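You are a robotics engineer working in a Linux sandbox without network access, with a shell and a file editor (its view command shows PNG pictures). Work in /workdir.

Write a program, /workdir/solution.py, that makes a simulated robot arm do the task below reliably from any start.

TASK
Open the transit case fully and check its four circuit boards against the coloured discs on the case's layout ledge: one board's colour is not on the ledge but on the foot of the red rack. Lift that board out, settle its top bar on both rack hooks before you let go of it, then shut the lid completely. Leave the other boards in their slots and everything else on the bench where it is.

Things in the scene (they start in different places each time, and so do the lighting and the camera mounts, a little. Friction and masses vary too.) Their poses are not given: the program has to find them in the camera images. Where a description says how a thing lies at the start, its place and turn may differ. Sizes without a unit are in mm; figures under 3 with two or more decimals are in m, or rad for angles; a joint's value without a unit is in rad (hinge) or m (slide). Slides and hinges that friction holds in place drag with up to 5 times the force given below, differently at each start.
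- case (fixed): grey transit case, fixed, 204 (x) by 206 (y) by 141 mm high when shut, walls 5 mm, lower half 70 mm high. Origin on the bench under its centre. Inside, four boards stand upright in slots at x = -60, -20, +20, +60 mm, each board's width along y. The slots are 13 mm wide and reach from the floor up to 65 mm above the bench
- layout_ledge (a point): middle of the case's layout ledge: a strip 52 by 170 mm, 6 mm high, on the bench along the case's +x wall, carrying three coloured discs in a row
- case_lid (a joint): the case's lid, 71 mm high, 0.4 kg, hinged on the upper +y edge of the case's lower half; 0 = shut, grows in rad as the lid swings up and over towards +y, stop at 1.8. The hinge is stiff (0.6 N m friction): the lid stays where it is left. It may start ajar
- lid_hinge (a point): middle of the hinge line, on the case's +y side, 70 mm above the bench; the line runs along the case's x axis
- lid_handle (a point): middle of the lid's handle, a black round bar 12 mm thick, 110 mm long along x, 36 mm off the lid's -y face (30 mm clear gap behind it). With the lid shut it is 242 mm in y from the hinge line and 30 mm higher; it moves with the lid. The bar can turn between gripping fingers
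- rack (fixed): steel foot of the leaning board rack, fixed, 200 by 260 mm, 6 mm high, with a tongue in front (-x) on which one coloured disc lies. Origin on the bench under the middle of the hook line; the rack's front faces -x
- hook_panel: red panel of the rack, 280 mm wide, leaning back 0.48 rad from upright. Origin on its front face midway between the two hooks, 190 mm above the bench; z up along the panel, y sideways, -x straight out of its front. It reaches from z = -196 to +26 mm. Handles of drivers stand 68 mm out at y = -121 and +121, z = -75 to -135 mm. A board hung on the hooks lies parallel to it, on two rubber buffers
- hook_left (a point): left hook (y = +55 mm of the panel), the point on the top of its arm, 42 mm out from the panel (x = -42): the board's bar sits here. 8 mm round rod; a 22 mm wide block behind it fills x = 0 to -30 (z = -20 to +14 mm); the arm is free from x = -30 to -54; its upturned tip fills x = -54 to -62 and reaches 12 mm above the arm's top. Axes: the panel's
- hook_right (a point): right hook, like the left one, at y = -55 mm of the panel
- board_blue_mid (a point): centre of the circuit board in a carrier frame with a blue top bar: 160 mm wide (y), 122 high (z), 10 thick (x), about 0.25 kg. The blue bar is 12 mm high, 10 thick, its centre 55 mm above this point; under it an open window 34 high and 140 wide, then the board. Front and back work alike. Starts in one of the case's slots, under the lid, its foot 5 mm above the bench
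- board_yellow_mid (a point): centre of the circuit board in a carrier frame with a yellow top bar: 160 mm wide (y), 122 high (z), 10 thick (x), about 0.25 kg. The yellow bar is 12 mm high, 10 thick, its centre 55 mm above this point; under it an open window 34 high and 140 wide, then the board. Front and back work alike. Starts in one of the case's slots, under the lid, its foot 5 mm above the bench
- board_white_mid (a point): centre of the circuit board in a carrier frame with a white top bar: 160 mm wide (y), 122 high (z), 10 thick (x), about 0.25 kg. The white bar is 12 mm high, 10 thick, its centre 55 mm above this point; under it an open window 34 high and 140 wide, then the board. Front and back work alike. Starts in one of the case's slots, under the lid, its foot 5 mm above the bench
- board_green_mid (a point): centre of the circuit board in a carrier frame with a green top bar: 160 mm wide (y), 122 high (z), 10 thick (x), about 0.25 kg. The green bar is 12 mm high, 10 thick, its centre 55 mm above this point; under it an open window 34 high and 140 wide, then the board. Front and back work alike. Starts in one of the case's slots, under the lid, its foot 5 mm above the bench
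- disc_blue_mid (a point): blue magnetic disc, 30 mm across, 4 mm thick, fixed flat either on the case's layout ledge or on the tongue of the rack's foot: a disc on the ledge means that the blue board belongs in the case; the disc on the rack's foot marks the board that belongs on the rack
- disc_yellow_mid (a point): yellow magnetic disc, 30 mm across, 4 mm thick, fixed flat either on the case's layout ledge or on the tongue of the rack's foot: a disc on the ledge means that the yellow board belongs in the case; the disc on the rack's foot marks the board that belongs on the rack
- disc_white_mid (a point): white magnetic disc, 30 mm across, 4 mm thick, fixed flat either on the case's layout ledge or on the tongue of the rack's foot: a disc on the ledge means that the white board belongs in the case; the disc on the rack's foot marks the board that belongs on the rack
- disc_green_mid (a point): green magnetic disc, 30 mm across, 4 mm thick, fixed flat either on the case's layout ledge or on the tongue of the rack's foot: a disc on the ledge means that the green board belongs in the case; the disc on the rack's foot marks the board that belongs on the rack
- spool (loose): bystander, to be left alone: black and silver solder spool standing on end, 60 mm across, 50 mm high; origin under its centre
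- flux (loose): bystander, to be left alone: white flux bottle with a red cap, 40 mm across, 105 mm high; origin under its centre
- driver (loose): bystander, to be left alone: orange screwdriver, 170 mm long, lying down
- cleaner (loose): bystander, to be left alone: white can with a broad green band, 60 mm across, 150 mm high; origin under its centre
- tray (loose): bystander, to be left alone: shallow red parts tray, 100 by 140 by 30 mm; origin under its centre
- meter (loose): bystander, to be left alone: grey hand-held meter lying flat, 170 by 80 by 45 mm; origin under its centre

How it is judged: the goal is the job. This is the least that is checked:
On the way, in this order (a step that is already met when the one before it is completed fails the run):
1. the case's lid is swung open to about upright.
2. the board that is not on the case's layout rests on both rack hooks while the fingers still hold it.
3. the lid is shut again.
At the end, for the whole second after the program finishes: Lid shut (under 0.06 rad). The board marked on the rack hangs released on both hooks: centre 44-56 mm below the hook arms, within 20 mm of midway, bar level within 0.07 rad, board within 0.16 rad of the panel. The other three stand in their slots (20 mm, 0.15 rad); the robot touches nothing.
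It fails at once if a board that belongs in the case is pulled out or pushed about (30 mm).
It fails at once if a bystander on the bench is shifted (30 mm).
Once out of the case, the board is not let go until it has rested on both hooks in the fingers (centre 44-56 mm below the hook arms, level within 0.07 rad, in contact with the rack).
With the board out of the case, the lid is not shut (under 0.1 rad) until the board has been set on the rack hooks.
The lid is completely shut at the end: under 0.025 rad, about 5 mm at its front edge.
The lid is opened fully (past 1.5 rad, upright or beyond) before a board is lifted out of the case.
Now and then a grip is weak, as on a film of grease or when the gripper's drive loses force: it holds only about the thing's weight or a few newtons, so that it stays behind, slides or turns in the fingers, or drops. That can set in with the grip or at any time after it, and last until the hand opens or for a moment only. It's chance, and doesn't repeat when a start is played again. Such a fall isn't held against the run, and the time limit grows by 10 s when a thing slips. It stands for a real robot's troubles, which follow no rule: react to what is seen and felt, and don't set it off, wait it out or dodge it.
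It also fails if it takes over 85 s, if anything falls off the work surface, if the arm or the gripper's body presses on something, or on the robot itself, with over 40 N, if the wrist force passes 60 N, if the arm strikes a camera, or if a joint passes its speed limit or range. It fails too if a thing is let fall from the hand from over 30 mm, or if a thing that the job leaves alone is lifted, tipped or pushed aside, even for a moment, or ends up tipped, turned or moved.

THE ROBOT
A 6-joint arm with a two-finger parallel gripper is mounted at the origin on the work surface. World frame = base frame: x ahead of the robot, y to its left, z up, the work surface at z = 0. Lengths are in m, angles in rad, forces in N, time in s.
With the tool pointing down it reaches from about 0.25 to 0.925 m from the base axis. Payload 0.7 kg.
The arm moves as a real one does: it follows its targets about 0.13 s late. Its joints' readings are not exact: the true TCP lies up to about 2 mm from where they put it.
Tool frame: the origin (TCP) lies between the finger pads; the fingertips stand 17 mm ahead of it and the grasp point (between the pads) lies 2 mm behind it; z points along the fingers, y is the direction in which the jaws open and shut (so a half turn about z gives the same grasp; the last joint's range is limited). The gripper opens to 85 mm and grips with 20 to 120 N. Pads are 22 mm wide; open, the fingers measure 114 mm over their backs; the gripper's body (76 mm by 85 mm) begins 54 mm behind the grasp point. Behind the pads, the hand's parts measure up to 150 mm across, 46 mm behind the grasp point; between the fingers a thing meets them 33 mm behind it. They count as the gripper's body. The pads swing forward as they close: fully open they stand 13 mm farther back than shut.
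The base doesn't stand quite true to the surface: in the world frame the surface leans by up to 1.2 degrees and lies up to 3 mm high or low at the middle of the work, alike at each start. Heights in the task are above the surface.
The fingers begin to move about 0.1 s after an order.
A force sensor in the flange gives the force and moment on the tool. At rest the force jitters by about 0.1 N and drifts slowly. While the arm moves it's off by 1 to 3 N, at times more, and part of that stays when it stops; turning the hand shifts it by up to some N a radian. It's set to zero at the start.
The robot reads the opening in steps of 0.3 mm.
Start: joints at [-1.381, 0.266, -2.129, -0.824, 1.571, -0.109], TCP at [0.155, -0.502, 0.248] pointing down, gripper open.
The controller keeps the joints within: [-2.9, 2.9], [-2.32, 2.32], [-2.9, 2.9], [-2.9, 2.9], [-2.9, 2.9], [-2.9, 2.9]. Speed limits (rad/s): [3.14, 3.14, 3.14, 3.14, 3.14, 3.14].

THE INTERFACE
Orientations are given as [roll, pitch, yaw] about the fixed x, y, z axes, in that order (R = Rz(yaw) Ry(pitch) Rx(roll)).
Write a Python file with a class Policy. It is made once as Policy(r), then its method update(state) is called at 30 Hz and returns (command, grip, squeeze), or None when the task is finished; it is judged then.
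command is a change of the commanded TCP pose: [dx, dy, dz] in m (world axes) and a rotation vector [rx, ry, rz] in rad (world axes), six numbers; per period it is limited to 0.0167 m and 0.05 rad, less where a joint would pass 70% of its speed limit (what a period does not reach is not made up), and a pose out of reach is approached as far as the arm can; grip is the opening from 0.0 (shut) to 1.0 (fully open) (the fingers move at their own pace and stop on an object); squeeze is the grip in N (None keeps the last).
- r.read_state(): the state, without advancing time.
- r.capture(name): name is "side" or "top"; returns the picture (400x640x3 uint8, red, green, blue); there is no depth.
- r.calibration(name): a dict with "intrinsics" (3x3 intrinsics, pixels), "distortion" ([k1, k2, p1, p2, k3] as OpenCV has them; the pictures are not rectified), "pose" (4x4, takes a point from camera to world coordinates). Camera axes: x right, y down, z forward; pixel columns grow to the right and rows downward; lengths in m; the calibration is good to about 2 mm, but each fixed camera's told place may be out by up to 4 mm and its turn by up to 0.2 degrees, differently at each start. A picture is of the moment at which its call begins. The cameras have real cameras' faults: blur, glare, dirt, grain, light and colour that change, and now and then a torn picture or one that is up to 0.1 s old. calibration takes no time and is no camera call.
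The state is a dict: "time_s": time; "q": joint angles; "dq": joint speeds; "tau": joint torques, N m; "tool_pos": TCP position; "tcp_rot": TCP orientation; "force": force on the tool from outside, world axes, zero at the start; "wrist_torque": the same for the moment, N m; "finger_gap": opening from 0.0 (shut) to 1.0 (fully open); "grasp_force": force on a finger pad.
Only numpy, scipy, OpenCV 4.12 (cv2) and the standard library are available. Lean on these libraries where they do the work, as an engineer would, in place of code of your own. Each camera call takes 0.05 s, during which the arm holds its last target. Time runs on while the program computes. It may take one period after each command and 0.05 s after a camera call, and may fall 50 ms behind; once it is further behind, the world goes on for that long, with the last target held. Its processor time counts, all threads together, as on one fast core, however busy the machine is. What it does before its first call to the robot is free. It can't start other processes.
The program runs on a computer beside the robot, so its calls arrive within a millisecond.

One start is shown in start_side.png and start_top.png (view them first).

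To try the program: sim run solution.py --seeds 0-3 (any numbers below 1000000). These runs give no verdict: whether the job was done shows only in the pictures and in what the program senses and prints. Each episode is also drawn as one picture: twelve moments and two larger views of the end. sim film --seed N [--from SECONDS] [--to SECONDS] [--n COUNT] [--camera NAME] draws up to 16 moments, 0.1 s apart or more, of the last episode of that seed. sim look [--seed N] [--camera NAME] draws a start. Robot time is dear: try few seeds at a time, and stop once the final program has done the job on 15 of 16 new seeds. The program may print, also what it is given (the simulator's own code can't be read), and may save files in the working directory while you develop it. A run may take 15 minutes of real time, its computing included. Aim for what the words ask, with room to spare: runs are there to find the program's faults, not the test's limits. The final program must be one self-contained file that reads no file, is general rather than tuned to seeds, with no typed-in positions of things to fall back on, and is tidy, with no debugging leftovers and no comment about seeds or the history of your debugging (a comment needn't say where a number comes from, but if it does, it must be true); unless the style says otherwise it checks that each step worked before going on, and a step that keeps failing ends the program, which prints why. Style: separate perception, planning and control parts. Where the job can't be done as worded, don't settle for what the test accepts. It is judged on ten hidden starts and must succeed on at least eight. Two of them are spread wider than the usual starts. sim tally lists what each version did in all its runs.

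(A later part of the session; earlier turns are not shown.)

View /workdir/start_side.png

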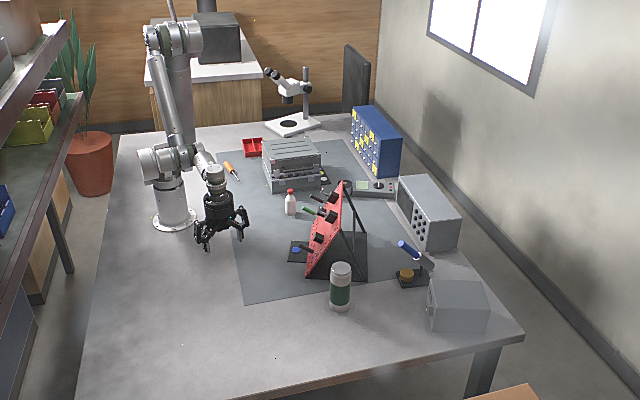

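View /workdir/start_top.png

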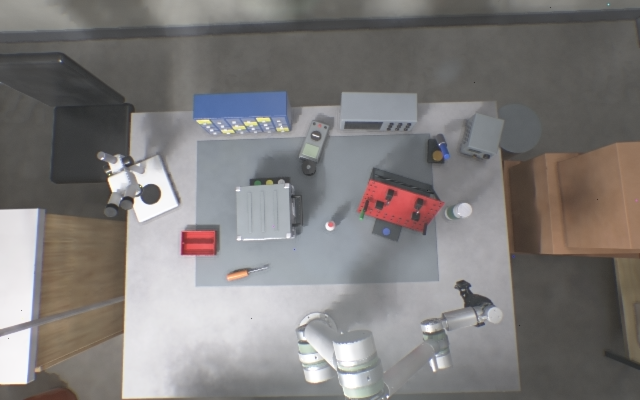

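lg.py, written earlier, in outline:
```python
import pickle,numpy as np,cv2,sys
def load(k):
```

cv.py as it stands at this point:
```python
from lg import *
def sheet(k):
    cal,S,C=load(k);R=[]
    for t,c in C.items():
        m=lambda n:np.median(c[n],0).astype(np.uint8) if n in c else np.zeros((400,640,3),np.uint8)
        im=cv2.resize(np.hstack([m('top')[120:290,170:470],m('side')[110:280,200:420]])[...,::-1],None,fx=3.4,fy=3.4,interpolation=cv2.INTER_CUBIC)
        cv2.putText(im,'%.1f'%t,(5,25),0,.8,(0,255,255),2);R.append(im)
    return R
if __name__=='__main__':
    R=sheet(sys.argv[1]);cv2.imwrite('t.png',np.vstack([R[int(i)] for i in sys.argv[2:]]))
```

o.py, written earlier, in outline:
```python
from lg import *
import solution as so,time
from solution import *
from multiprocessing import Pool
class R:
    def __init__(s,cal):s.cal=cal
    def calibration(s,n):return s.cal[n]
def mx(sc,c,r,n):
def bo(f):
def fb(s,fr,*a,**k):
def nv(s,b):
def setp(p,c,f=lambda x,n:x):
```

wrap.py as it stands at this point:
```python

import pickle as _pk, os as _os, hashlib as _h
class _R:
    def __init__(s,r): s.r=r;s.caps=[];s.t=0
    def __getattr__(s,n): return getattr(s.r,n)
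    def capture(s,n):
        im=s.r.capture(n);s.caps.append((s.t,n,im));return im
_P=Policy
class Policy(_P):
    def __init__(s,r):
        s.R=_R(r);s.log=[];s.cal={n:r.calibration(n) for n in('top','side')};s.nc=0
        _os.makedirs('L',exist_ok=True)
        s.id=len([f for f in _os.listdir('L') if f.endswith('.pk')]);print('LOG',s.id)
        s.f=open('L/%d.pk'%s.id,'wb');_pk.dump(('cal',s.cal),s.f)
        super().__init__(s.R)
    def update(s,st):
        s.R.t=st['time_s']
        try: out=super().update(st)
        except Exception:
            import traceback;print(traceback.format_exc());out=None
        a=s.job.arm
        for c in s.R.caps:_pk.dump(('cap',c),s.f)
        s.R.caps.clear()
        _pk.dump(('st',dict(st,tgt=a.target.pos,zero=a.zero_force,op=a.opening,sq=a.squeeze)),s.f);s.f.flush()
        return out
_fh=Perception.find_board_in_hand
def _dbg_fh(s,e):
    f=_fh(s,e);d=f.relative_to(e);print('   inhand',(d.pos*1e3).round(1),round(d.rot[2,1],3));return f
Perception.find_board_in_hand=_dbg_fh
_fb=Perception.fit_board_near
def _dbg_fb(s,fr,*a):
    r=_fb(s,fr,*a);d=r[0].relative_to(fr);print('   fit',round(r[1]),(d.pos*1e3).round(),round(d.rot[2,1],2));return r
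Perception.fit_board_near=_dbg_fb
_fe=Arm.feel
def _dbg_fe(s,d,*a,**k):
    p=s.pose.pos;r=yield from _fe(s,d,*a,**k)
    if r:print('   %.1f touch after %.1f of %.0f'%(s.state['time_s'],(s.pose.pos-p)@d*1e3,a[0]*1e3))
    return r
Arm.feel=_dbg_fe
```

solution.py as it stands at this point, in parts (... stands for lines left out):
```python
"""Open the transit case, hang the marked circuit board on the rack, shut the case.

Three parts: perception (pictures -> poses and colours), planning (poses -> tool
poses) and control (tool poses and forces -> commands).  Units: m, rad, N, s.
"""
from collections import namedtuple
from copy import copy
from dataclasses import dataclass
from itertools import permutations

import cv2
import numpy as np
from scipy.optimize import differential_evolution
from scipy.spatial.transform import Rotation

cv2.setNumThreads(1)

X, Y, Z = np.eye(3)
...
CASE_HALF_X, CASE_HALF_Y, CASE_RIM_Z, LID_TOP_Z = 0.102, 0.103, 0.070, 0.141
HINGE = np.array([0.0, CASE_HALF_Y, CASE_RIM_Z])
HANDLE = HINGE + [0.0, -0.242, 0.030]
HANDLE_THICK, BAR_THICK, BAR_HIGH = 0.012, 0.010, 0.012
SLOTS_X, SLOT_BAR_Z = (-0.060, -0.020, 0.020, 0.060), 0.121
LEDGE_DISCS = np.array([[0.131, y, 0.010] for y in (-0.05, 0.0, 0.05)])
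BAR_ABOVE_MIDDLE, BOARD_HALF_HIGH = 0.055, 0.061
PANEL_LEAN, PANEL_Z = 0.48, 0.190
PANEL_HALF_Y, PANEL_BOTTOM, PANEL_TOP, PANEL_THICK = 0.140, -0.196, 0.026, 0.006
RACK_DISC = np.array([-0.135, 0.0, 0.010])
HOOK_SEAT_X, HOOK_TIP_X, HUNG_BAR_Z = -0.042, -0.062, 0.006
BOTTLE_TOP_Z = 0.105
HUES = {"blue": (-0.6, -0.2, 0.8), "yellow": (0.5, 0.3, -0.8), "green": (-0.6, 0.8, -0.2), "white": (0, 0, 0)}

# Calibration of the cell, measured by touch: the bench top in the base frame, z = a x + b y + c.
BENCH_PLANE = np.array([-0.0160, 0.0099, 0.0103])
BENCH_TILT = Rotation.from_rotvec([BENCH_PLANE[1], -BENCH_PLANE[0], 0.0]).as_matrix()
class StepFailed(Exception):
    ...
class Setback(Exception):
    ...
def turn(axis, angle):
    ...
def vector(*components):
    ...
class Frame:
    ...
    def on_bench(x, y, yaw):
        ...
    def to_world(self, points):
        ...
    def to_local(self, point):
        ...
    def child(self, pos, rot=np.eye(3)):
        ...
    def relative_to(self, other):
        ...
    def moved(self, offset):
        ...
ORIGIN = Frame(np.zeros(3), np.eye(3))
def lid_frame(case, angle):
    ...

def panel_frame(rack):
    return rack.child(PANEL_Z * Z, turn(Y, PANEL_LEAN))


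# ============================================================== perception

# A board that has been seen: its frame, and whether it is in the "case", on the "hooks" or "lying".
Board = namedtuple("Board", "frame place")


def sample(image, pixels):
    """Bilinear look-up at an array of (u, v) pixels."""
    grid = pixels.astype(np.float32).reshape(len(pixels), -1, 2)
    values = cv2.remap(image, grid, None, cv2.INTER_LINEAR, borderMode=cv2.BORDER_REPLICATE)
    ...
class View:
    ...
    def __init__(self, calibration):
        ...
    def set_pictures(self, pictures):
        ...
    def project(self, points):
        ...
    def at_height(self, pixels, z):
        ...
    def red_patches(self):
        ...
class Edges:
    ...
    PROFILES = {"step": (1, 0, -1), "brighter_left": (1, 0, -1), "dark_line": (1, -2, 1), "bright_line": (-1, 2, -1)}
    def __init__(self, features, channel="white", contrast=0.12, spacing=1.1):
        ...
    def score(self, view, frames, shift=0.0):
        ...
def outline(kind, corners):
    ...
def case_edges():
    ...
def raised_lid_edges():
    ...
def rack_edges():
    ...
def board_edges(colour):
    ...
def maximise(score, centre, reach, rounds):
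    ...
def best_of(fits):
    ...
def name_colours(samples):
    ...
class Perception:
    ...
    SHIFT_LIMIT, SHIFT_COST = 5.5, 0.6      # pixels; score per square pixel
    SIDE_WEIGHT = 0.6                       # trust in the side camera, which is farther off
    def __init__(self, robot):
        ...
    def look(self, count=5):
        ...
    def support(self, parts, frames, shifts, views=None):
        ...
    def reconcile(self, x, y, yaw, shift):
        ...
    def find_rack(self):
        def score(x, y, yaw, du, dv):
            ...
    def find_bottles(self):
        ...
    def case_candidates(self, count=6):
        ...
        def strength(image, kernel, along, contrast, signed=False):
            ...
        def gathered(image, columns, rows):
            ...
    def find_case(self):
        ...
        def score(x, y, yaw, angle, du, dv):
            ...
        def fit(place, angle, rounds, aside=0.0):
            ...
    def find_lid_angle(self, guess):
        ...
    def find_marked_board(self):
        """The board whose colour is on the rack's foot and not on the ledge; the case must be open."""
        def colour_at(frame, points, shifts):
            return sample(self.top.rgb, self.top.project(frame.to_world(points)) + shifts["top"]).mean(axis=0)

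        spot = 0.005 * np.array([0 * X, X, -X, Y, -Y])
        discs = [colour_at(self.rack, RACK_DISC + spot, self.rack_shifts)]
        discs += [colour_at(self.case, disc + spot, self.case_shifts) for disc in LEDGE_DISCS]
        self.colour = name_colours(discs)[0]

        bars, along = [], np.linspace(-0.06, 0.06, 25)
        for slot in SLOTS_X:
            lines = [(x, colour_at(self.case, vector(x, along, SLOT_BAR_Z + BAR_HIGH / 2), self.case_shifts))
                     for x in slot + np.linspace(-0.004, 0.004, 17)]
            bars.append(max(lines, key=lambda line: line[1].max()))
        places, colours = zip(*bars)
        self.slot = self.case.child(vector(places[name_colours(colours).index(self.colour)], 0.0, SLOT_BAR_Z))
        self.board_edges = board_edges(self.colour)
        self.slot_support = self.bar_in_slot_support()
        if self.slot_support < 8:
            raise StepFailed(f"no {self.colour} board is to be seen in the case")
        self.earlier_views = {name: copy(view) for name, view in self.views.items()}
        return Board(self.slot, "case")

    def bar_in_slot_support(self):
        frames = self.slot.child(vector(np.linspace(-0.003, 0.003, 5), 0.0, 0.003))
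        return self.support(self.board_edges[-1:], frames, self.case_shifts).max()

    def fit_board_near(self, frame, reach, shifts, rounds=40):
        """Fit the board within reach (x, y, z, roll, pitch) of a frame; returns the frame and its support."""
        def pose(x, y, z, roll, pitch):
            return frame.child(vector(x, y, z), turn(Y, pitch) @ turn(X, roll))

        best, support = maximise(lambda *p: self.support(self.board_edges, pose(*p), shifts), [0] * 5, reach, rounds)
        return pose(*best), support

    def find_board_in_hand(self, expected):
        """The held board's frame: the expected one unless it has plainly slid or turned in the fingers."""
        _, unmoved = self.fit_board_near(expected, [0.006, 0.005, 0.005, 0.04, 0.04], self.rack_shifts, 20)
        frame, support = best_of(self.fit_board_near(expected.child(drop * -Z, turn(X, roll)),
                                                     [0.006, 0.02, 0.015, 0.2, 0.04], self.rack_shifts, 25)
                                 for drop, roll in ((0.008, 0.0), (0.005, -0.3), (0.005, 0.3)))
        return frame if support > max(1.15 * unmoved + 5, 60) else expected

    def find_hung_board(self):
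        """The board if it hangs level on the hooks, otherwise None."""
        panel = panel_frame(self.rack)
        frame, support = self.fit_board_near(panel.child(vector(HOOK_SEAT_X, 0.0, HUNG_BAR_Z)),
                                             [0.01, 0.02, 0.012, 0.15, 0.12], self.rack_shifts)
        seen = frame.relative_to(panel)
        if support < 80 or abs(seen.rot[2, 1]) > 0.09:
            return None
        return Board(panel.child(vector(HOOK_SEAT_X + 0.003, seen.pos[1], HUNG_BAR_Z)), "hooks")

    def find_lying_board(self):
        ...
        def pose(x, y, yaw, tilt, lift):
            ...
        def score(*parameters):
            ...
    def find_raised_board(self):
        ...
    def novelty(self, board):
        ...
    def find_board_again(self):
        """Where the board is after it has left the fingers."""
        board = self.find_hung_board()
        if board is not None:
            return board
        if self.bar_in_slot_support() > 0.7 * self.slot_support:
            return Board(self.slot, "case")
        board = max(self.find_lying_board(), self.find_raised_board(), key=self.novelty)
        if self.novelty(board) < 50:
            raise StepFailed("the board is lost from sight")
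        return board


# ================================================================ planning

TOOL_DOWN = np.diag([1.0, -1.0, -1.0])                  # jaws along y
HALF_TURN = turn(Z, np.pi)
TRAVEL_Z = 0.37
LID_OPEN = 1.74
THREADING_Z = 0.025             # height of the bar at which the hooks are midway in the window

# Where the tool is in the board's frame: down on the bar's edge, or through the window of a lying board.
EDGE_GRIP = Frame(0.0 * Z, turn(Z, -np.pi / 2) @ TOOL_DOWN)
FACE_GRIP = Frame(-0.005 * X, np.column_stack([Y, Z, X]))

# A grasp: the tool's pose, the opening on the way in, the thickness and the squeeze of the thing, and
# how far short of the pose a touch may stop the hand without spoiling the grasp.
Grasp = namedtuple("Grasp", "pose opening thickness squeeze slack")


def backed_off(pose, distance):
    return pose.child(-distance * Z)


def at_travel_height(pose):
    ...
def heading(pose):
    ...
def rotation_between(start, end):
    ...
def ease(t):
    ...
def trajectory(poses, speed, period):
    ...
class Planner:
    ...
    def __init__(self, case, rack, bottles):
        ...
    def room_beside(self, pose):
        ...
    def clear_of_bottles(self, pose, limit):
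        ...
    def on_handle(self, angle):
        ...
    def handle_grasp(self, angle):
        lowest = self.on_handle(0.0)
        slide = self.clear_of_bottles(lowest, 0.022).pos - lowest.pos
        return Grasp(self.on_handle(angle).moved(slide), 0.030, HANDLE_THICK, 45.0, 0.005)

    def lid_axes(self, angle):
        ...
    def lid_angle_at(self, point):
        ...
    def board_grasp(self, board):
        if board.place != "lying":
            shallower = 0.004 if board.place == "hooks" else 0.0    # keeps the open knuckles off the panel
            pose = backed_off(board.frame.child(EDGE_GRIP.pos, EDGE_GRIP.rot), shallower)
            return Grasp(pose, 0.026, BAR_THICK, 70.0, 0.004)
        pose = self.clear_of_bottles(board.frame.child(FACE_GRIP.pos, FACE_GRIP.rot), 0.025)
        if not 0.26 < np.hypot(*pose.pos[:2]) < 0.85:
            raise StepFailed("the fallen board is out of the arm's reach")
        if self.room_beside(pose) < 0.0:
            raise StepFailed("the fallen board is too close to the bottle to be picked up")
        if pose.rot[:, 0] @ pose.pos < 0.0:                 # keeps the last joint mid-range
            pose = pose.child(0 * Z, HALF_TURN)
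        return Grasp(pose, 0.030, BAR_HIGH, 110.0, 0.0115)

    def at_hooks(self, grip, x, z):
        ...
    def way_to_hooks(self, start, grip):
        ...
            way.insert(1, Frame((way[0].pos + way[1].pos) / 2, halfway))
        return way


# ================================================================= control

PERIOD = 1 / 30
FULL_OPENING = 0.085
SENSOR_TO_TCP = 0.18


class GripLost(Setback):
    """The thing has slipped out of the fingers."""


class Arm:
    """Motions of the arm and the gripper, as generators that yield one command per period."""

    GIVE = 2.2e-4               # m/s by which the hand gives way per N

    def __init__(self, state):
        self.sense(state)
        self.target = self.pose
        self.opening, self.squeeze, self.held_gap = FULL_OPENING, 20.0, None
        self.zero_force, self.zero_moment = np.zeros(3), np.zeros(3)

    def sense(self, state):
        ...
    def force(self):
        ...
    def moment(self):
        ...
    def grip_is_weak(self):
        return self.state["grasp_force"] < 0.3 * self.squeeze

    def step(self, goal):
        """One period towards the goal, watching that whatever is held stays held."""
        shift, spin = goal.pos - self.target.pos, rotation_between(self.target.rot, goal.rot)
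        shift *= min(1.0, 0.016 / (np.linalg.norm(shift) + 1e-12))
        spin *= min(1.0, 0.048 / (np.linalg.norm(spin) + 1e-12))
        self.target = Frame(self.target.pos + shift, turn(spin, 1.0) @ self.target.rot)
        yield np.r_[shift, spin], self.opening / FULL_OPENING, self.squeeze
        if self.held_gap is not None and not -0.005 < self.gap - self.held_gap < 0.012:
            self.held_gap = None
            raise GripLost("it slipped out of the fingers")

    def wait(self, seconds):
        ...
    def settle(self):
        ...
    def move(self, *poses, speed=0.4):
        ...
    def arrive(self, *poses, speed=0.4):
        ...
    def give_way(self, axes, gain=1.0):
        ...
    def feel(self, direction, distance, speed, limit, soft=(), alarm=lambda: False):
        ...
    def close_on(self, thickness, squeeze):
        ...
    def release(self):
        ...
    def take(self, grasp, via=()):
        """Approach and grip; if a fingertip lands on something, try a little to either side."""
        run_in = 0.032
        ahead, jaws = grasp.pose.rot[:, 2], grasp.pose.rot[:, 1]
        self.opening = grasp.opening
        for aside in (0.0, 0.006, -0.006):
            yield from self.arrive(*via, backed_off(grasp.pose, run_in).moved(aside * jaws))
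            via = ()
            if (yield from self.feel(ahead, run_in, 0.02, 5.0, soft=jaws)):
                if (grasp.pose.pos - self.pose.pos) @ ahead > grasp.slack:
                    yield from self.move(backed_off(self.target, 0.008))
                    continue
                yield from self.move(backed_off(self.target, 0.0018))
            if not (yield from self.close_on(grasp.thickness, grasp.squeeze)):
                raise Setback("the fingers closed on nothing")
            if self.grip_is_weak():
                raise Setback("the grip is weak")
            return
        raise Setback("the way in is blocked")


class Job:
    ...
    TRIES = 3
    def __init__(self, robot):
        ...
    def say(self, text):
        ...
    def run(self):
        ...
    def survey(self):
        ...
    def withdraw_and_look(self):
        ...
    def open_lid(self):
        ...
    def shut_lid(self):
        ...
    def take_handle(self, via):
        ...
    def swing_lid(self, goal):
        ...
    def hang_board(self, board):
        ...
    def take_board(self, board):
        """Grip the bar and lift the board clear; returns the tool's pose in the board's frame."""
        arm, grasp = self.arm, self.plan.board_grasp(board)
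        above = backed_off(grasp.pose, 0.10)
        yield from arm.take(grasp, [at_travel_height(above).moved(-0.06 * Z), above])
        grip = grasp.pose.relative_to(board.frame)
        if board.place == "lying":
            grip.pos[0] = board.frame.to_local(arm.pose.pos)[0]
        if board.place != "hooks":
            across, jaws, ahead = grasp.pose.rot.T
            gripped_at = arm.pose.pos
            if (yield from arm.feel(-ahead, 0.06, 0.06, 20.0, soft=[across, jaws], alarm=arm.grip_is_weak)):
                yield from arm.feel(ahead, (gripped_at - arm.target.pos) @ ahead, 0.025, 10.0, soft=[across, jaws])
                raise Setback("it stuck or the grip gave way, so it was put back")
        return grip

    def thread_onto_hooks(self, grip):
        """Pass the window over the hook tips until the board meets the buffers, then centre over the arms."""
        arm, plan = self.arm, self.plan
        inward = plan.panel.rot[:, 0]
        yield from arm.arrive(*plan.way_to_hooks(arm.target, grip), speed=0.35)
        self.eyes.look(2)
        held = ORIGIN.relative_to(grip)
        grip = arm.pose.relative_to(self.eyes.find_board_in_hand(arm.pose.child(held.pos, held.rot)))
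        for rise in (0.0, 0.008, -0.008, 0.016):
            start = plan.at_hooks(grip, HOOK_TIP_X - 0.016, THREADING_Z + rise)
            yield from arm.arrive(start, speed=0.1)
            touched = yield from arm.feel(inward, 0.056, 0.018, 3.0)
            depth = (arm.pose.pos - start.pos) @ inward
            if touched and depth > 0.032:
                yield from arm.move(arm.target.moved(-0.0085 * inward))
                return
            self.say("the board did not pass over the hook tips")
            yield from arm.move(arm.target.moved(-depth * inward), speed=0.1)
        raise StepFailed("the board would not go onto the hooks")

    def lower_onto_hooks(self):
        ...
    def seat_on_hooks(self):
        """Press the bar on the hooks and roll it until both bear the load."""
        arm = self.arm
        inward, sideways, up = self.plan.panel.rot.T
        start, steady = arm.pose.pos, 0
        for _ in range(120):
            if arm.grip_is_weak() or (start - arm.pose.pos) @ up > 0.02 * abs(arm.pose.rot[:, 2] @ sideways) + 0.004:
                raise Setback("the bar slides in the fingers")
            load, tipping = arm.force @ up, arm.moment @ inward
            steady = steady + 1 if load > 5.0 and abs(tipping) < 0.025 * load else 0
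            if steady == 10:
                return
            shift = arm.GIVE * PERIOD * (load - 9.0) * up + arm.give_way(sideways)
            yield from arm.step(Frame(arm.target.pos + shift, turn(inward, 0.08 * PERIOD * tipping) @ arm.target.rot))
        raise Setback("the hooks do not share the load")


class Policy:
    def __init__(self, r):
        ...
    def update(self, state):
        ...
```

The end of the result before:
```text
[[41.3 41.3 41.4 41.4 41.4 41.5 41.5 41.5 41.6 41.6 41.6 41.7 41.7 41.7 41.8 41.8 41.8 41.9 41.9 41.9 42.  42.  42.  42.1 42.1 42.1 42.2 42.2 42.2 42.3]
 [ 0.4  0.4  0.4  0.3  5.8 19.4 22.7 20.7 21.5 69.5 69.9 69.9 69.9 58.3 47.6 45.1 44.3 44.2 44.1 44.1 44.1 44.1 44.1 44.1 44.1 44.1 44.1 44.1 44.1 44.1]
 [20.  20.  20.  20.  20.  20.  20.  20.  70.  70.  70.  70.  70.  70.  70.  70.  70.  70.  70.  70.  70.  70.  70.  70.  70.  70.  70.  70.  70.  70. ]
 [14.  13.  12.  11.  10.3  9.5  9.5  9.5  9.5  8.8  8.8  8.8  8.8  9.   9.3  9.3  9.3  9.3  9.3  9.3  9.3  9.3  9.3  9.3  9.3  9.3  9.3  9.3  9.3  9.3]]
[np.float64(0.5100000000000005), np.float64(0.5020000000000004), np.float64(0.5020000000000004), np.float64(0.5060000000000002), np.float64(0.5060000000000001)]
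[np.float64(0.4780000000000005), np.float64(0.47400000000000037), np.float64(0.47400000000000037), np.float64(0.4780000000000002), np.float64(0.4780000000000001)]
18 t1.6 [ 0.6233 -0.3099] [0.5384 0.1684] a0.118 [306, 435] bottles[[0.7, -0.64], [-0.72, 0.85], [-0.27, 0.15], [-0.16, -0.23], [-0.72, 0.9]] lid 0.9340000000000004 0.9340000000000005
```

```bash
cd /workdir; python3 - <<'E'
from lg import *
from scipy.ndimage import binary_erosion as er
for k in range(1,27):
    _,S,_=load(k);w=er((S['sq']>30)&(S['op']==0),np.ones(15))&(abs(S['finger_gap']*85-9.5)<2)
    print(k,[(q,round((S['grasp_force']/q)[w&(S['sq']==q)].min(),2)) for q in (45,70,110) if (w&(S['sq']==q)).any()],end='; ')
s=open('solution.py').read()
def rep(a,b):
    global s
    assert s.count(a)==1,a
    s=s.replace(a,b)
rep('< 0.3 * self.squeeze','< 0.75 * self.squeeze')
rep('''            if arm.grip_is_weak() or (start - arm.pose.pos) @ up > 0.02 * abs(arm.pose.rot[:, 2] @ sideways) + 0.004:
''','''            levelling = HOOK_Y * abs(rotation_between(start.rot, arm.pose.rot) @ inward)
            if (start.pos - arm.pose.pos) @ up > levelling + 0.004:
''')
rep("start, steady = arm.pose.pos, 0","start, steady = arm.pose, 0")
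rep("HOOK_SEAT_X, HOOK_TIP_X, HUNG_BAR_Z = -0.042, -0.062, 0.006","HOOK_SEAT_X, HOOK_TIP_X, HOOK_Y, HUNG_BAR_Z = -0.042, -0.062, 0.055, 0.006")
rep('''            raise GripLost("it slipped out of the fingers")
''','''            raise Setback("it slipped out of the fingers")
        if self.held_gap is not None and self.may_tighten and self.grip_is_weak():
            self.squeeze = FULL_SQUEEZE
''')
rep('''class GripLost(Setback):
    """The thing has slipped out of the fingers."""


''','')
rep("FULL_OPENING = 0.085","FULL_OPENING, FULL_SQUEEZE = 0.085, 120.0")
rep("self.opening, self.squeeze, self.held_gap = FULL_OPENING, 20.0, None","self.opening, self.squeeze, self.held_gap, self.may_tighten = FULL_OPENING, 20.0, None, False")
rep("        self.opening = grasp.opening\n","        self.opening, self.may_tighten = grasp.opening, grasp.may_tighten\n")
rep('''# A grasp: the tool's pose, the opening on the way in, the thickness and the squeeze of the thing, and
# how far short of the pose a touch may stop the hand without spoiling the grasp.
Grasp = namedtuple("Grasp", "pose opening thickness squeeze slack")''','''
class Grasp(NamedTuple):
    pose: Frame
    opening: float              # on the way in
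    thickness: float            # of the thing between the pads
    squeeze: float
    slack: float                # how far short of the pose a touch may stop the hand without harm
    may_tighten: bool = True    # whether to squeeze harder when the grip is felt to give way''')
rep("HANDLE_THICK, 45.0, 0.005)","HANDLE_THICK, 45.0, 0.005, may_tighten=False)")
rep('''# A board that has been seen: its frame, and whether it is in the "case", on the "hooks" or "lying".
Board = namedtuple("Board", "frame place")''','''class Board(NamedTuple):
    frame: Frame
    place: str                  # in the "case", on the "hooks" or "lying"''')
rep("from collections import namedtuple\n","")
rep("from itertools import permutations\n","from itertools import permutations\nfrom typing import NamedTuple\n")
open('solution.py','w').write(s)
E
rm -r inj; mkdir inj; (cat solution.py wrap.py inj.py; echo "PLAN=[(2,10.2,.8,.022),(3,2.6,.8,.026),(2,1.6,.5,.022),(9,0,0,0)]") > dev.py; sim run dev.py --seeds 11,27-29; sim tally | tail -2
```

```text
1 [(45, np.float64(0.97)), (70, np.float64(0.98))]; 2 [(45, np.float64(1.0)), (70, np.float64(0.98))]; 3 [(45, np.float64(1.0)), (70, np.float64(0.3))]; 4 [(45, np.float64(0.99)), (70, np.float64(0.99))]; 5 [(45, np.float64(1.01)), (70, np.float64(0.99))]; 6 [(45, np.float64(0.99)), (70, np.float64(0.99))]; 7 [(45, np.float64(0.98)), (70, np.float64(0.98))]; 8 [(45, np.float64(0.97)), (70, np.float64(0.99))]; 9 [(45, np.float64(1.01)), (70, np.float64(0.99))]; 10 [(45, np.float64(0.98)), (70, np.float64(0.99))]; 11 []; 12 [(45, np.float64(0.99)), (70, np.float64(0.99))]; 13 [(45, np.float64(0.97)), (70, np.float64(0.97))]; 14 [(45, np.float64(1.0)), (70, np.float64(0.99))]; 15 [(45, np.float64(0.97)), (70, np.float64(0.0))]; 16 [(45, np.float64(1.07)), (70, np.float64(0.0))]; 17 [(45, np.float64(0.98)), (70, np.float64(0.0))]; 18 [(45, np.float64(0.0))]; 19 [(45, np.float64(0.97)), (70, np.float64(0.98))]; 20 [(45, np.float64(0.97)), (70, np.float64(0.99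))]; 21 [(45, np.float64(0.97)), (70, np.float64(0.98)), (110, np.float64(0.98))]; 22 [(45, np.float64(0.99)), (70, np.float64(0.99))]; 23 [(45, np.float64(0.99)), (70, np.float64(1.01))]; 24 [(45, np.float64(0.97)), (70, np.float64(1.01))]; 25 [(45, np.float64(0.99)), (70, np.float64(0.63))]; 26 [(45, np.float64(0.97)), (70, np.float64(0.98))]; seed 11: ran (64.28 s, 1.94 s of it while the program computed)
  peaks (forces smoothed over 0.04 s; joint_speed as a share of its limit): {'wrist_N': 29.65, 'joint_speed': 0.42}
  printed:
    LOG 27
    FAULT (2, 10.2, 0.8, 0.022)
     17.9 s  the lid is open (1.73 rad)
     17.9 s  the yellow board belongs on the rack
       fit 49 [-2. -4.  0.] 0.04
       fit 56 [ 1. -7.  6.] 0.19
       fit 52 [  3. -16.  -2.] 0.03
       fit 57 [  1. -13.   4.] 0.03
       inhand [0. 0. 0.] 0.0
       32.2 touch after 42.4 of 56
     34.1 s  hanging the board: it slipped out of the fingers
       fit 92 [ 4. -0.  9.] 0.01
     37.5 s  the board is found again: hooks
       fit 95 [ 4. -2.  8.] 0.03
     48.0 s  the board hangs on both hooks
       59.1 touch after 4.6 of 30
     62.7 s  the lid is shut (0.009 rad)
seed 27: ran (29.88 s, 2.68 s of it while the program computed)
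  peaks (forces smoothed over 0.04 s; joint_speed as a share of its limit): {'wrist_N': 32.18, 'joint_speed': 0.56}
  printed:
    LOG 29
    FAULT (2, 1.6, 0.5, 0.022)
     17.0 s  the lid is open (1.72 rad)
     17.0 s  the white board belongs on the rack
     24.4 s  hanging the board: it slipped out of the fingers
       fit 49 [  4. -14.  -9.] -0.15
       fit 68 [ 30. -16.  40.] -0.12
     27.2 s  stopped: the board is lost from sight
seed 28: ran (63.28 s, 1.88 s of it while the program computed)
  peaks (forces smoothed over 0.04 s; joint_speed as a share of its limit): {'wrist_N': 28.15, 'joint_speed': 0.5}
  printed:
    LOG 28
    FAULT (3, 2.6, 0.8, 0.026)
     17.7 s  the lid is open (1.75 rad)
     17.7 s  the blue board belongs on the rack
       fit 119 [-4. -2.  4.] 0.02
       fit 119 [-4. -2. 12.] 0.03
       fit 101 [-2.  2. 11.] 0.2
       fit 103 [-4. -3. 12.] -0.2
       inhand [0. 0. 0.] -0.0
       32.1 touch after 40.6 of 56
       33.9 touch after 20.2 of 28
       fit 162 [4. 2. 0.] -0.01
     37.9 s  the board hangs on both hooks
     46.6 s  shutting the lid: it slipped out of the fingers
       58.2 touch after 8.4 of 30
     61.7 s  the lid is shut (0.009 rad)
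seed 29: ran (52.64 s, 1.84 s of it while the program computed)
  peaks (forces smoothed over 0.04 s; joint_speed as a share of its limit): {'wrist_N': 28.14, 'joint_speed': 0.6}
  printed:
    LOG 30
    FAULT (9, 0, 0, 0)
     17.1 s  the lid is open (1.74 rad)
     17.1 s  the yellow board belongs on the rack
       fit 104 [ 3.  5. -0.] 0.04
       fit 104 [2. 5. 8.] 0.03
       fit 92 [ 0.  3. 12.] 0.2
       fit 98 [4. 2. 3.] -0.2
       inhand [0. 0. 0.] -0.0
       30.9 touch after 42.0 of 56
       32.8 touch after 18.9 of 28
       fit 150 [5. 0. 3.] -0.01
     36.8 s  the board hangs on both hooks
       47.4 touch after 3.9 of 30
     51.0 s  the lid is shut (0.002 rad)
seed 11 drawn, picture: /workdir/pics/film_44_11.png
seed 27 drawn, picture: /workdir/pics/film_44_27.png
seed 28 drawn, picture: /workdir/pics/film_44_28.png
seed 29 drawn, picture: /workdir/pics/film_44_29.png
4 run
version 9, dev.py: 4 runs, on seeds 11,27-29; peak wrist force 32 N, highest fall 146 mm, largest shift of a thing to be left alone 0 mm
The program as it stands hasn't run.
```

```bash
cd /workdir; python3 -c "
from cv import *
cv2.imwrite('t.png',np.vstack([sheet(29)[-1],*sheet(27)[1:4]]))
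_,S,_=load(3);m=(S['time_s']>20.6)&(S['time_s']<32)&(S['grasp_force']<60);print(np.c_[S['time_s'],S['grasp_force'],S['sq'],S['finger_gap']*85][m].round(1).T)"; python3 o.py 29 30
```

View /workdir/t.png

```text
[[20.6 20.7 20.7 20.7 20.8 20.8 20.8 20.9 20.9 20.9 21.  22.1 22.2 31.5 31.5 31.6 31.6 31.6 31.7 31.7 31.7 31.8 31.8 31.8 31.9 31.9 31.9 32. ]
 [ 0.   0.   0.   0.   0.   2.9 19.9 19.6 19.7 19.7 19.7 35.2 21.2  0.   0.   0.   0.   0.2  0.1  0.1  0.1  0.6  0.5  0.5  0.4  0.   0.   0. ]
 [20.  20.  20.  20.  20.  20.  20.  20.  20.  20.  70.  70.  70.  20.  20.  20.  20.  20.  20.  20.  20.  20.  20.  20.  20.  20.  20.  20. ]
 [15.  14.  13.  12.  11.  10.   9.5  9.5  9.5  9.5  9.5  9.3  9.5 12.  16.8 21.8 23.8 24.1 24.1 24.1 24.1 24.1 24.1 24.1 24.1 24.1 24.1 24.1]]
29 t1.5 [ 0.5645 -0.2019] [0.4823 0.2679] a0.119 [319, 482] bottles[[-0.05, -0.33], [0.3, -1.55]]
   open 1.722 white 0.0175 slot 42 empty 48  last: slot 2 LOST [(49, [4, -14, -9], -0.15), 86, ('fin', [0.404, 0.28, 3.019, 1.203, 0.007], 87), (68, [30, -16, 40], -0.12), ('lying', 46), ('case', 12), ('lying', 46)] t1.1[0. 0. 0.] [0. 0. 1.]
```

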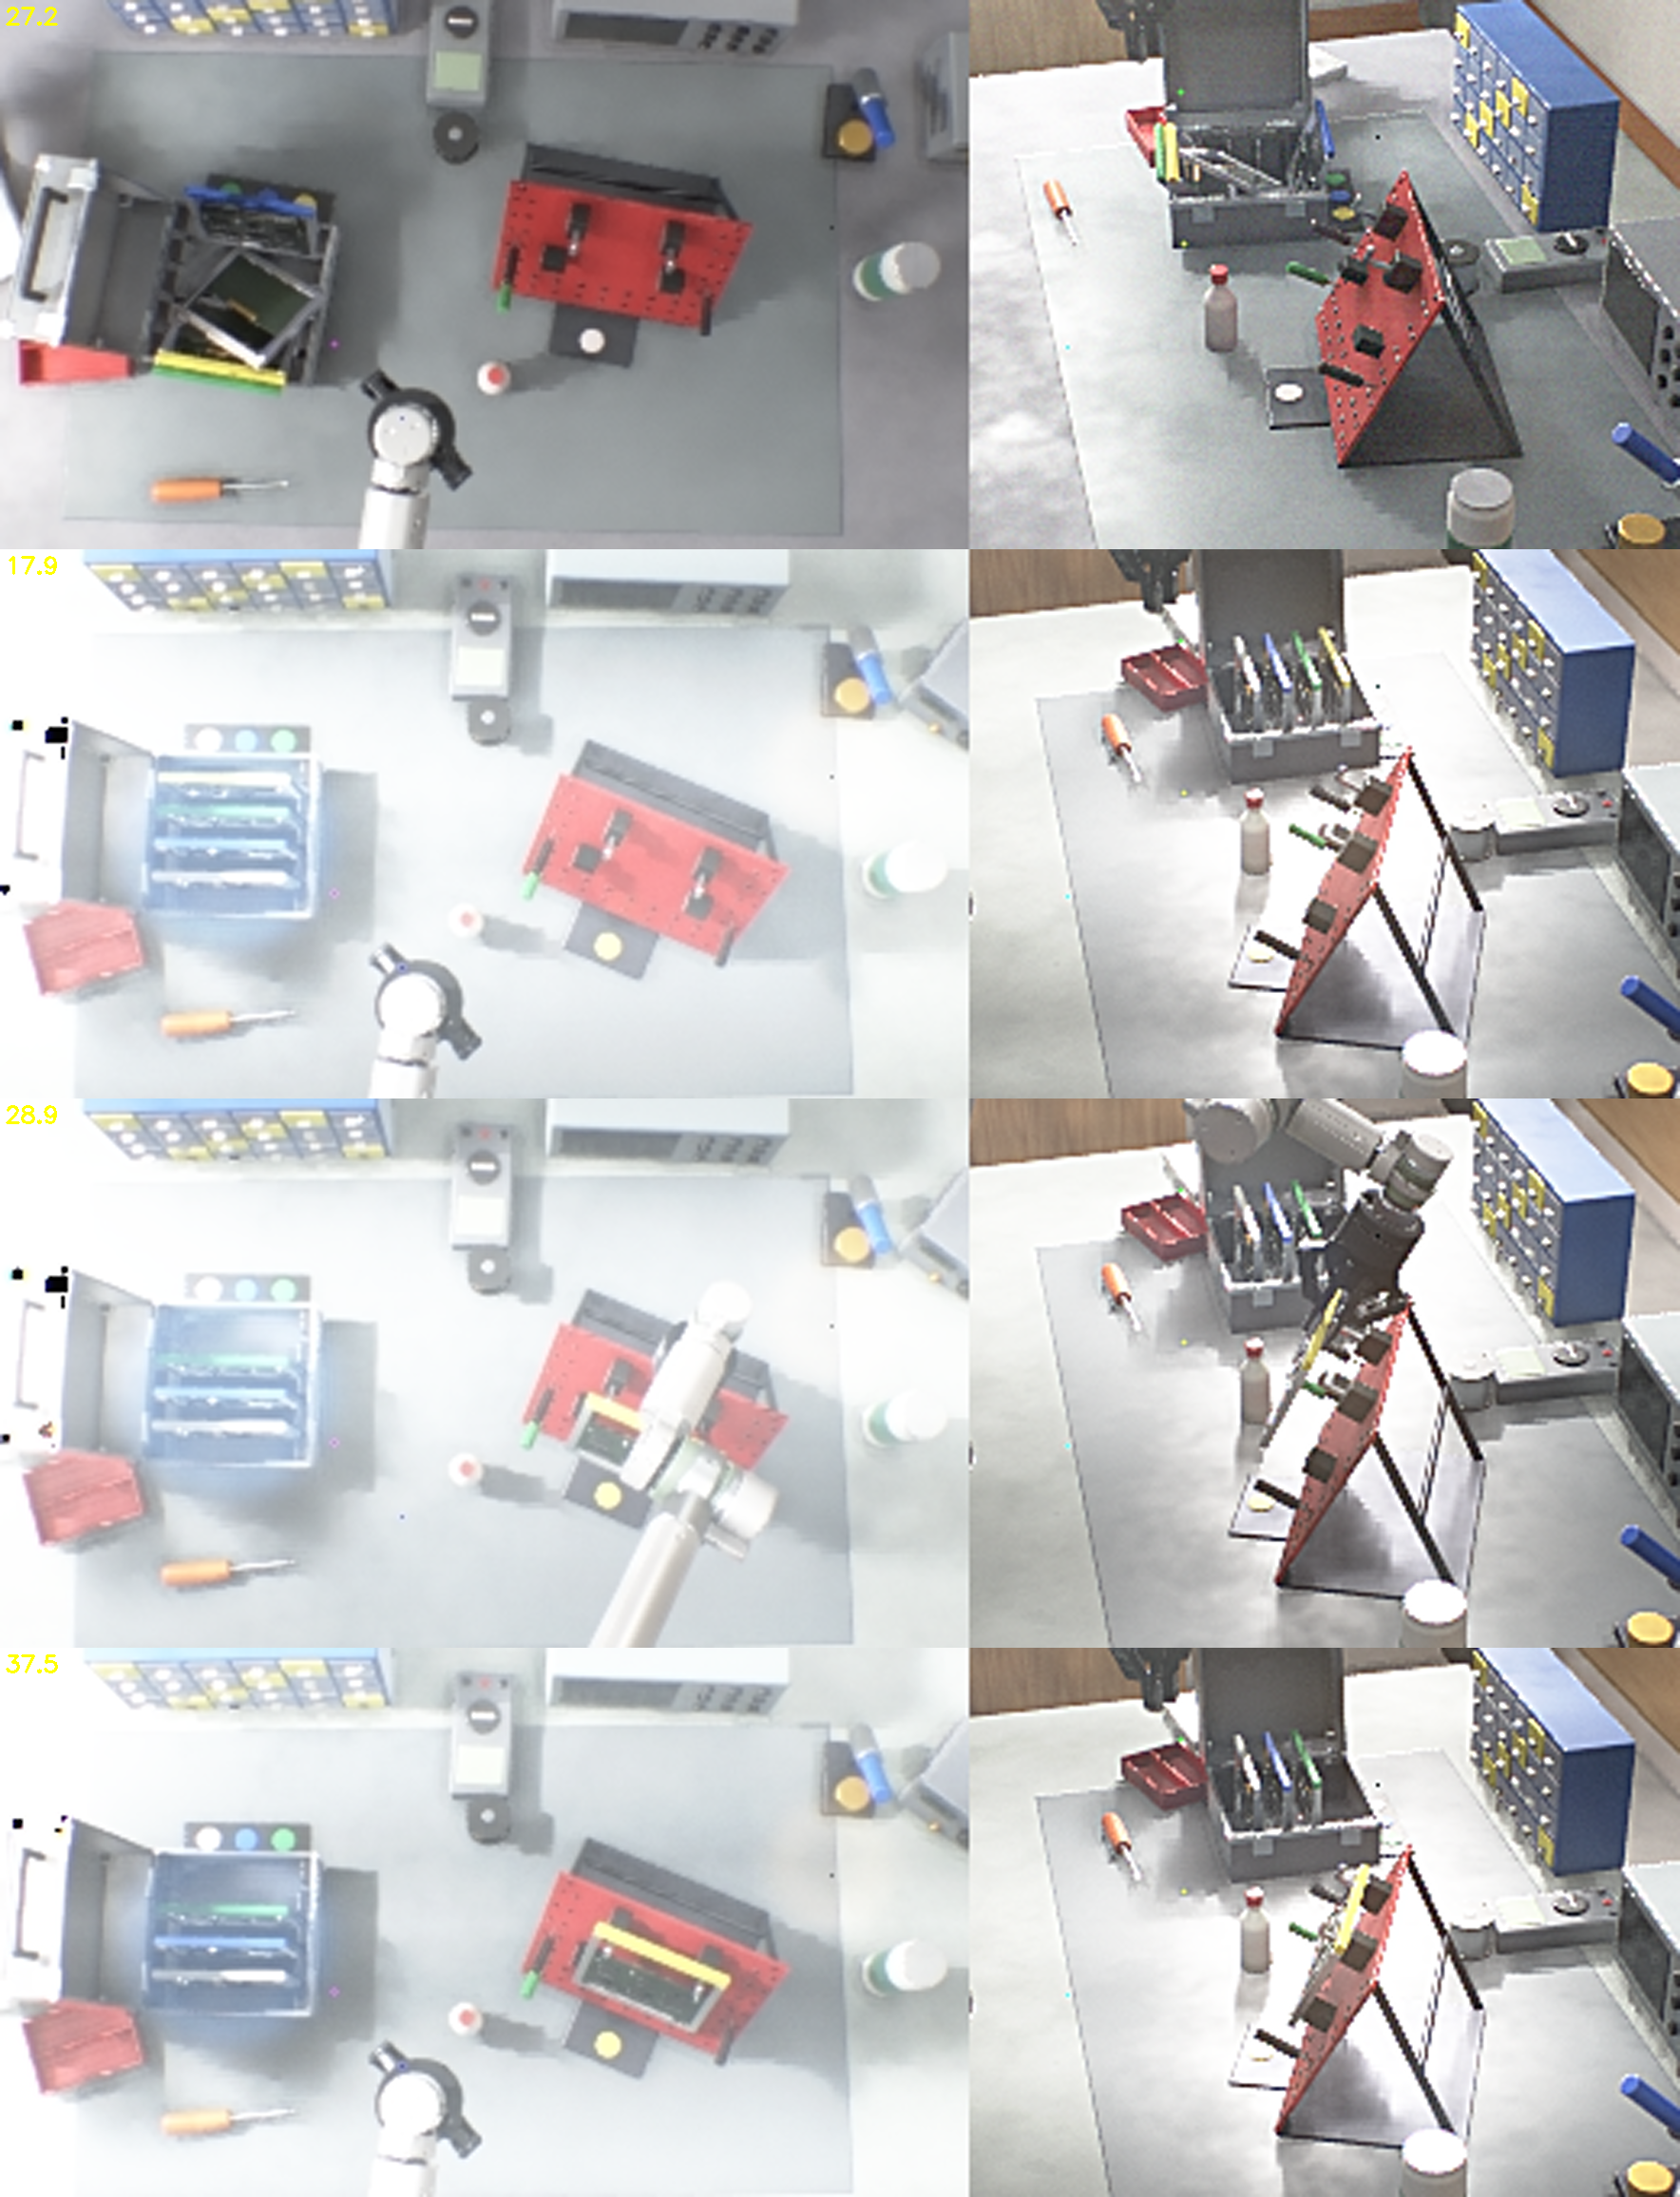

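```bash
cd /workdir; python3 - <<'E'
s=open('solution.py').read()
def rep(a,b):
    global s
    assert s.count(a)==1,a
    s=s.replace(a,b)
a=s.index("        def colour_at(frame");b=s.index("    def fit_board_near")
s=s[:a]+'''        def colour_at(name, points, shifts):
            view = self.views[name]
            return sample(view.rgb, view.project(points) + shifts[name]).mean(axis=0)

        spot = 0.005 * np.array([0 * X, X, -X, Y, -Y])
        discs = [colour_at("top", self.rack.to_world(RACK_DISC + spot), self.rack_shifts)]
        discs += [colour_at("top", self.case.to_world(disc + spot), self.case_shifts) for disc in LEDGE_DISCS]
        self.colour = name_colours(discs)[0]
        self.board_edges = board_edges(self.colour)

        lines = [self.case.to_world(vector(x, np.linspace(-0.06, 0.06, 25), SLOT_BAR_Z + 0.003)) for x in SLOTS_X]
        bars = [np.mean([colour_at(name, line, self.case_shifts) for name in self.views], axis=0) for line in lines]
        self.slot = self.case.child(vector(SLOTS_X[name_colours(bars).index(self.colour)], 0.0, SLOT_BAR_Z))
        board, self.slot_support = self.find_bar_in_slot()
        if self.slot_support < 8:
            raise StepFailed(f"no {self.colour} board is to be seen in the case")
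        self.earlier_views = {name: copy(view) for name, view in self.views.items()}
        return board

    def find_bar_in_slot(self):
        """The marked board as it leans in its slot, and the support for its bar being there."""
        leans = vector(np.linspace(-0.003, 0.003, 13), 0.0, 0.0)
        scores = self.support(self.board_edges[-1:], self.slot.child(leans), self.case_shifts)
        return Board(self.slot.child(leans[np.argmax(scores)]), "case"), scores.max()

'''+s[b:]
rep('''        if self.bar_in_slot_support() > 0.7 * self.slot_support:
            return Board(self.slot, "case")
''','''        board, support = self.find_bar_in_slot()
        if support > 0.7 * self.slot_support:
            return board
''')
rep("self.novelty(board) < 50","self.novelty(board) < 60")
rep("the board is lost from sight","the fallen board is not to be seen anywhere it could be picked up")
rep("support < 80 or abs","support < 70 or abs")
rep('''"""The held board's frame: the expected one unless it has plainly slid or turned in the fingers."""''','''"""The held board's frame if it has plainly slid or turned in the fingers, otherwise None."""''')
rep("return frame if support > max(1.15 * unmoved + 5, 60) else expected","return frame if support > max(1.2 * unmoved + 6, 65) else None")
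a=s.index("        held = ORIGIN.relative_to(grip)");b=s.index("            yield from arm.arrive(start, speed=0.1)")
s=s[:a]+'''        held = ORIGIN.relative_to(grip)
        seen = self.eyes.find_board_in_hand(arm.pose.child(held.pos, held.rot))
        grips = [grip]
        if seen is not None:
            self.say("the board has moved in the fingers")
            grips.insert(0, arm.pose.relative_to(seen))
        for rise, grip in product((0.0, 0.008, -0.008, 0.016), grips):
            start = plan.at_hooks(grip, HOOK_TIP_X - 0.016, THREADING_Z + rise)
'''+s[b:]
rep("import permutations","import permutations, product")
rep("feel(-ahead, 0.06, 0.06, 20.0","feel(-ahead, 0.05, 0.06, 20.0")
rep("@ ahead, 0.025, 10.0","@ ahead, 0.016, 5.0")
rep("EDGE_GRIP = Frame(0.0 * Z,","EDGE_GRIP = Frame(np.zeros(3),")
rep("pose.child(0 * Z, HALF_TURN)","Frame(pose.pos, pose.rot @ turn(Z, np.pi))")
rep("HALF_TURN = turn(Z, np.pi)\n","")
open('solution.py','w').write(s)
w=open('wrap.py').read().replace("f=_fh(s,e);d=f.relative_to(e);","f=_fh(s,e);d=(f or e).relative_to(e);");open('wrap.py','w').write(w)
E
cat > st.py <<'E'
from o import *
def run(cal,C,f):
    p=Perception(R(cal));setp(p,C[0],f);r=p.find_rack();c,a=p.find_case();setp(p,C[1],f);op=p.find_lid_angle(1.74);b=p.find_marked_board()
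    e=p.find_hung_board();setp(p,C[-1],f);h=p.find_hung_board()
    return np.r_[r.pos[:2],heading(r),c.pos[:2],heading(c),a,op,c.to_local(b.frame.pos)[0],p.find_lid_angle(0)],p.colour,e is None,h is not None,round(p.slot_support)
def job(k):
    cal,S,C=load(k);C=list(C.values());ref=run(cal,C,lambda x,n:x);out=f'{k} {ref[1:]} bar {ref[0][8]:.4f}'
    rng=np.random.default_rng(k)
    for trial in range(2):
        par={n:(rng.uniform(.45,1.35),rng.uniform(.85,1.15,3),rng.uniform(0,.5),rng.uniform([220,140],[400,240]),rng.uniform(3,10),rng.uniform(.3,.9)) for n in cal}
        def f(x,n):
            g,wb,v,c,no,bl=par[n];yy,xx=np.mgrid[:400,:640];m=(v*np.exp(-((xx-c[0])**2+(yy-c[1])**2)/2/70**2))[...,None]
            x=cv2.GaussianBlur(x.astype(np.float32),(0,0),bl)*g*wb;return (x*(1-m)+255*m+rng.normal(0,no,x.shape)).clip(0,255).astype(np.uint8)
        try:
            r=run(cal,C,f);d=r[0]-ref[0];bad=(abs(d)>[.003,.003,.025,.003,.004,.025,.025,.03,.003,.012]).any() or r[1:4]!=ref[1:4]
            if bad:out+=f'\n   BAD {d.round(3)} {r[1:]} {[(round(p[0],2),round(p[2],2)) for p in par.values()]}'
        except Exception as e:out+=f'\n   EXC {e}'
    return out
if __name__=='__main__':
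    for o in Pool(4).map(job,[*range(11),12,13,14,20,21,22,23,24,26,27,28,30]):print(o)
E
OPENBLAS_NUM_THREADS=1 python3 st.py
```

```text
0 ('white', True, True, 44) bar -0.0205
1 ('green', True, True, 23) bar -0.0190
2 ('green', True, True, 27) bar 0.0200
3 ('white', True, True, 43) bar -0.0215
4 ('blue', True, True, 26) bar -0.0200
5 ('blue', True, True, 33) bar -0.0605
6 ('white', True, True, 47) bar 0.0615
7 ('white', True, True, 44) bar 0.0215
8 ('blue', True, True, 26) bar -0.0590
   EXC the rack is not to be seen
9 ('yellow', True, True, 32) bar 0.0610
10 ('green', True, True, 22) bar 0.0210
12 ('yellow', True, True, 32) bar -0.0215
   EXC the rack is not to be seen
13 ('white', True, True, 46) bar -0.0610
14 ('white', True, True, 48) bar 0.0625
   EXC the rack is not to be seen
20 ('white', True, True, 43) bar 0.0215
21 ('blue', True, True, 27) bar 0.0205
22 ('blue', True, True, 20) bar -0.0195
   BAD [-0.    -0.     0.001 -0.001  0.     0.002 -0.001  0.144  0.001 -0.002] ('blue', True, True, 21) [(0.78, 0.23), (0.95, 0.16)]
23 ('green', True, True, 28) bar -0.0605
   EXC the rack is not to be seen
24 ('blue', True, True, 28) bar 0.0590
26 ('white', True, True, 45) bar 0.0610
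27 ('yellow', True, True, 25) bar 0.0610
   EXC the rack is not to be seen
28 ('blue', True, True, 26) bar 0.0220
   EXC the rack is not to be seen
30 ('yellow', True, True, 31) bar -0.0205
   EXC the rack is not to be seen
```

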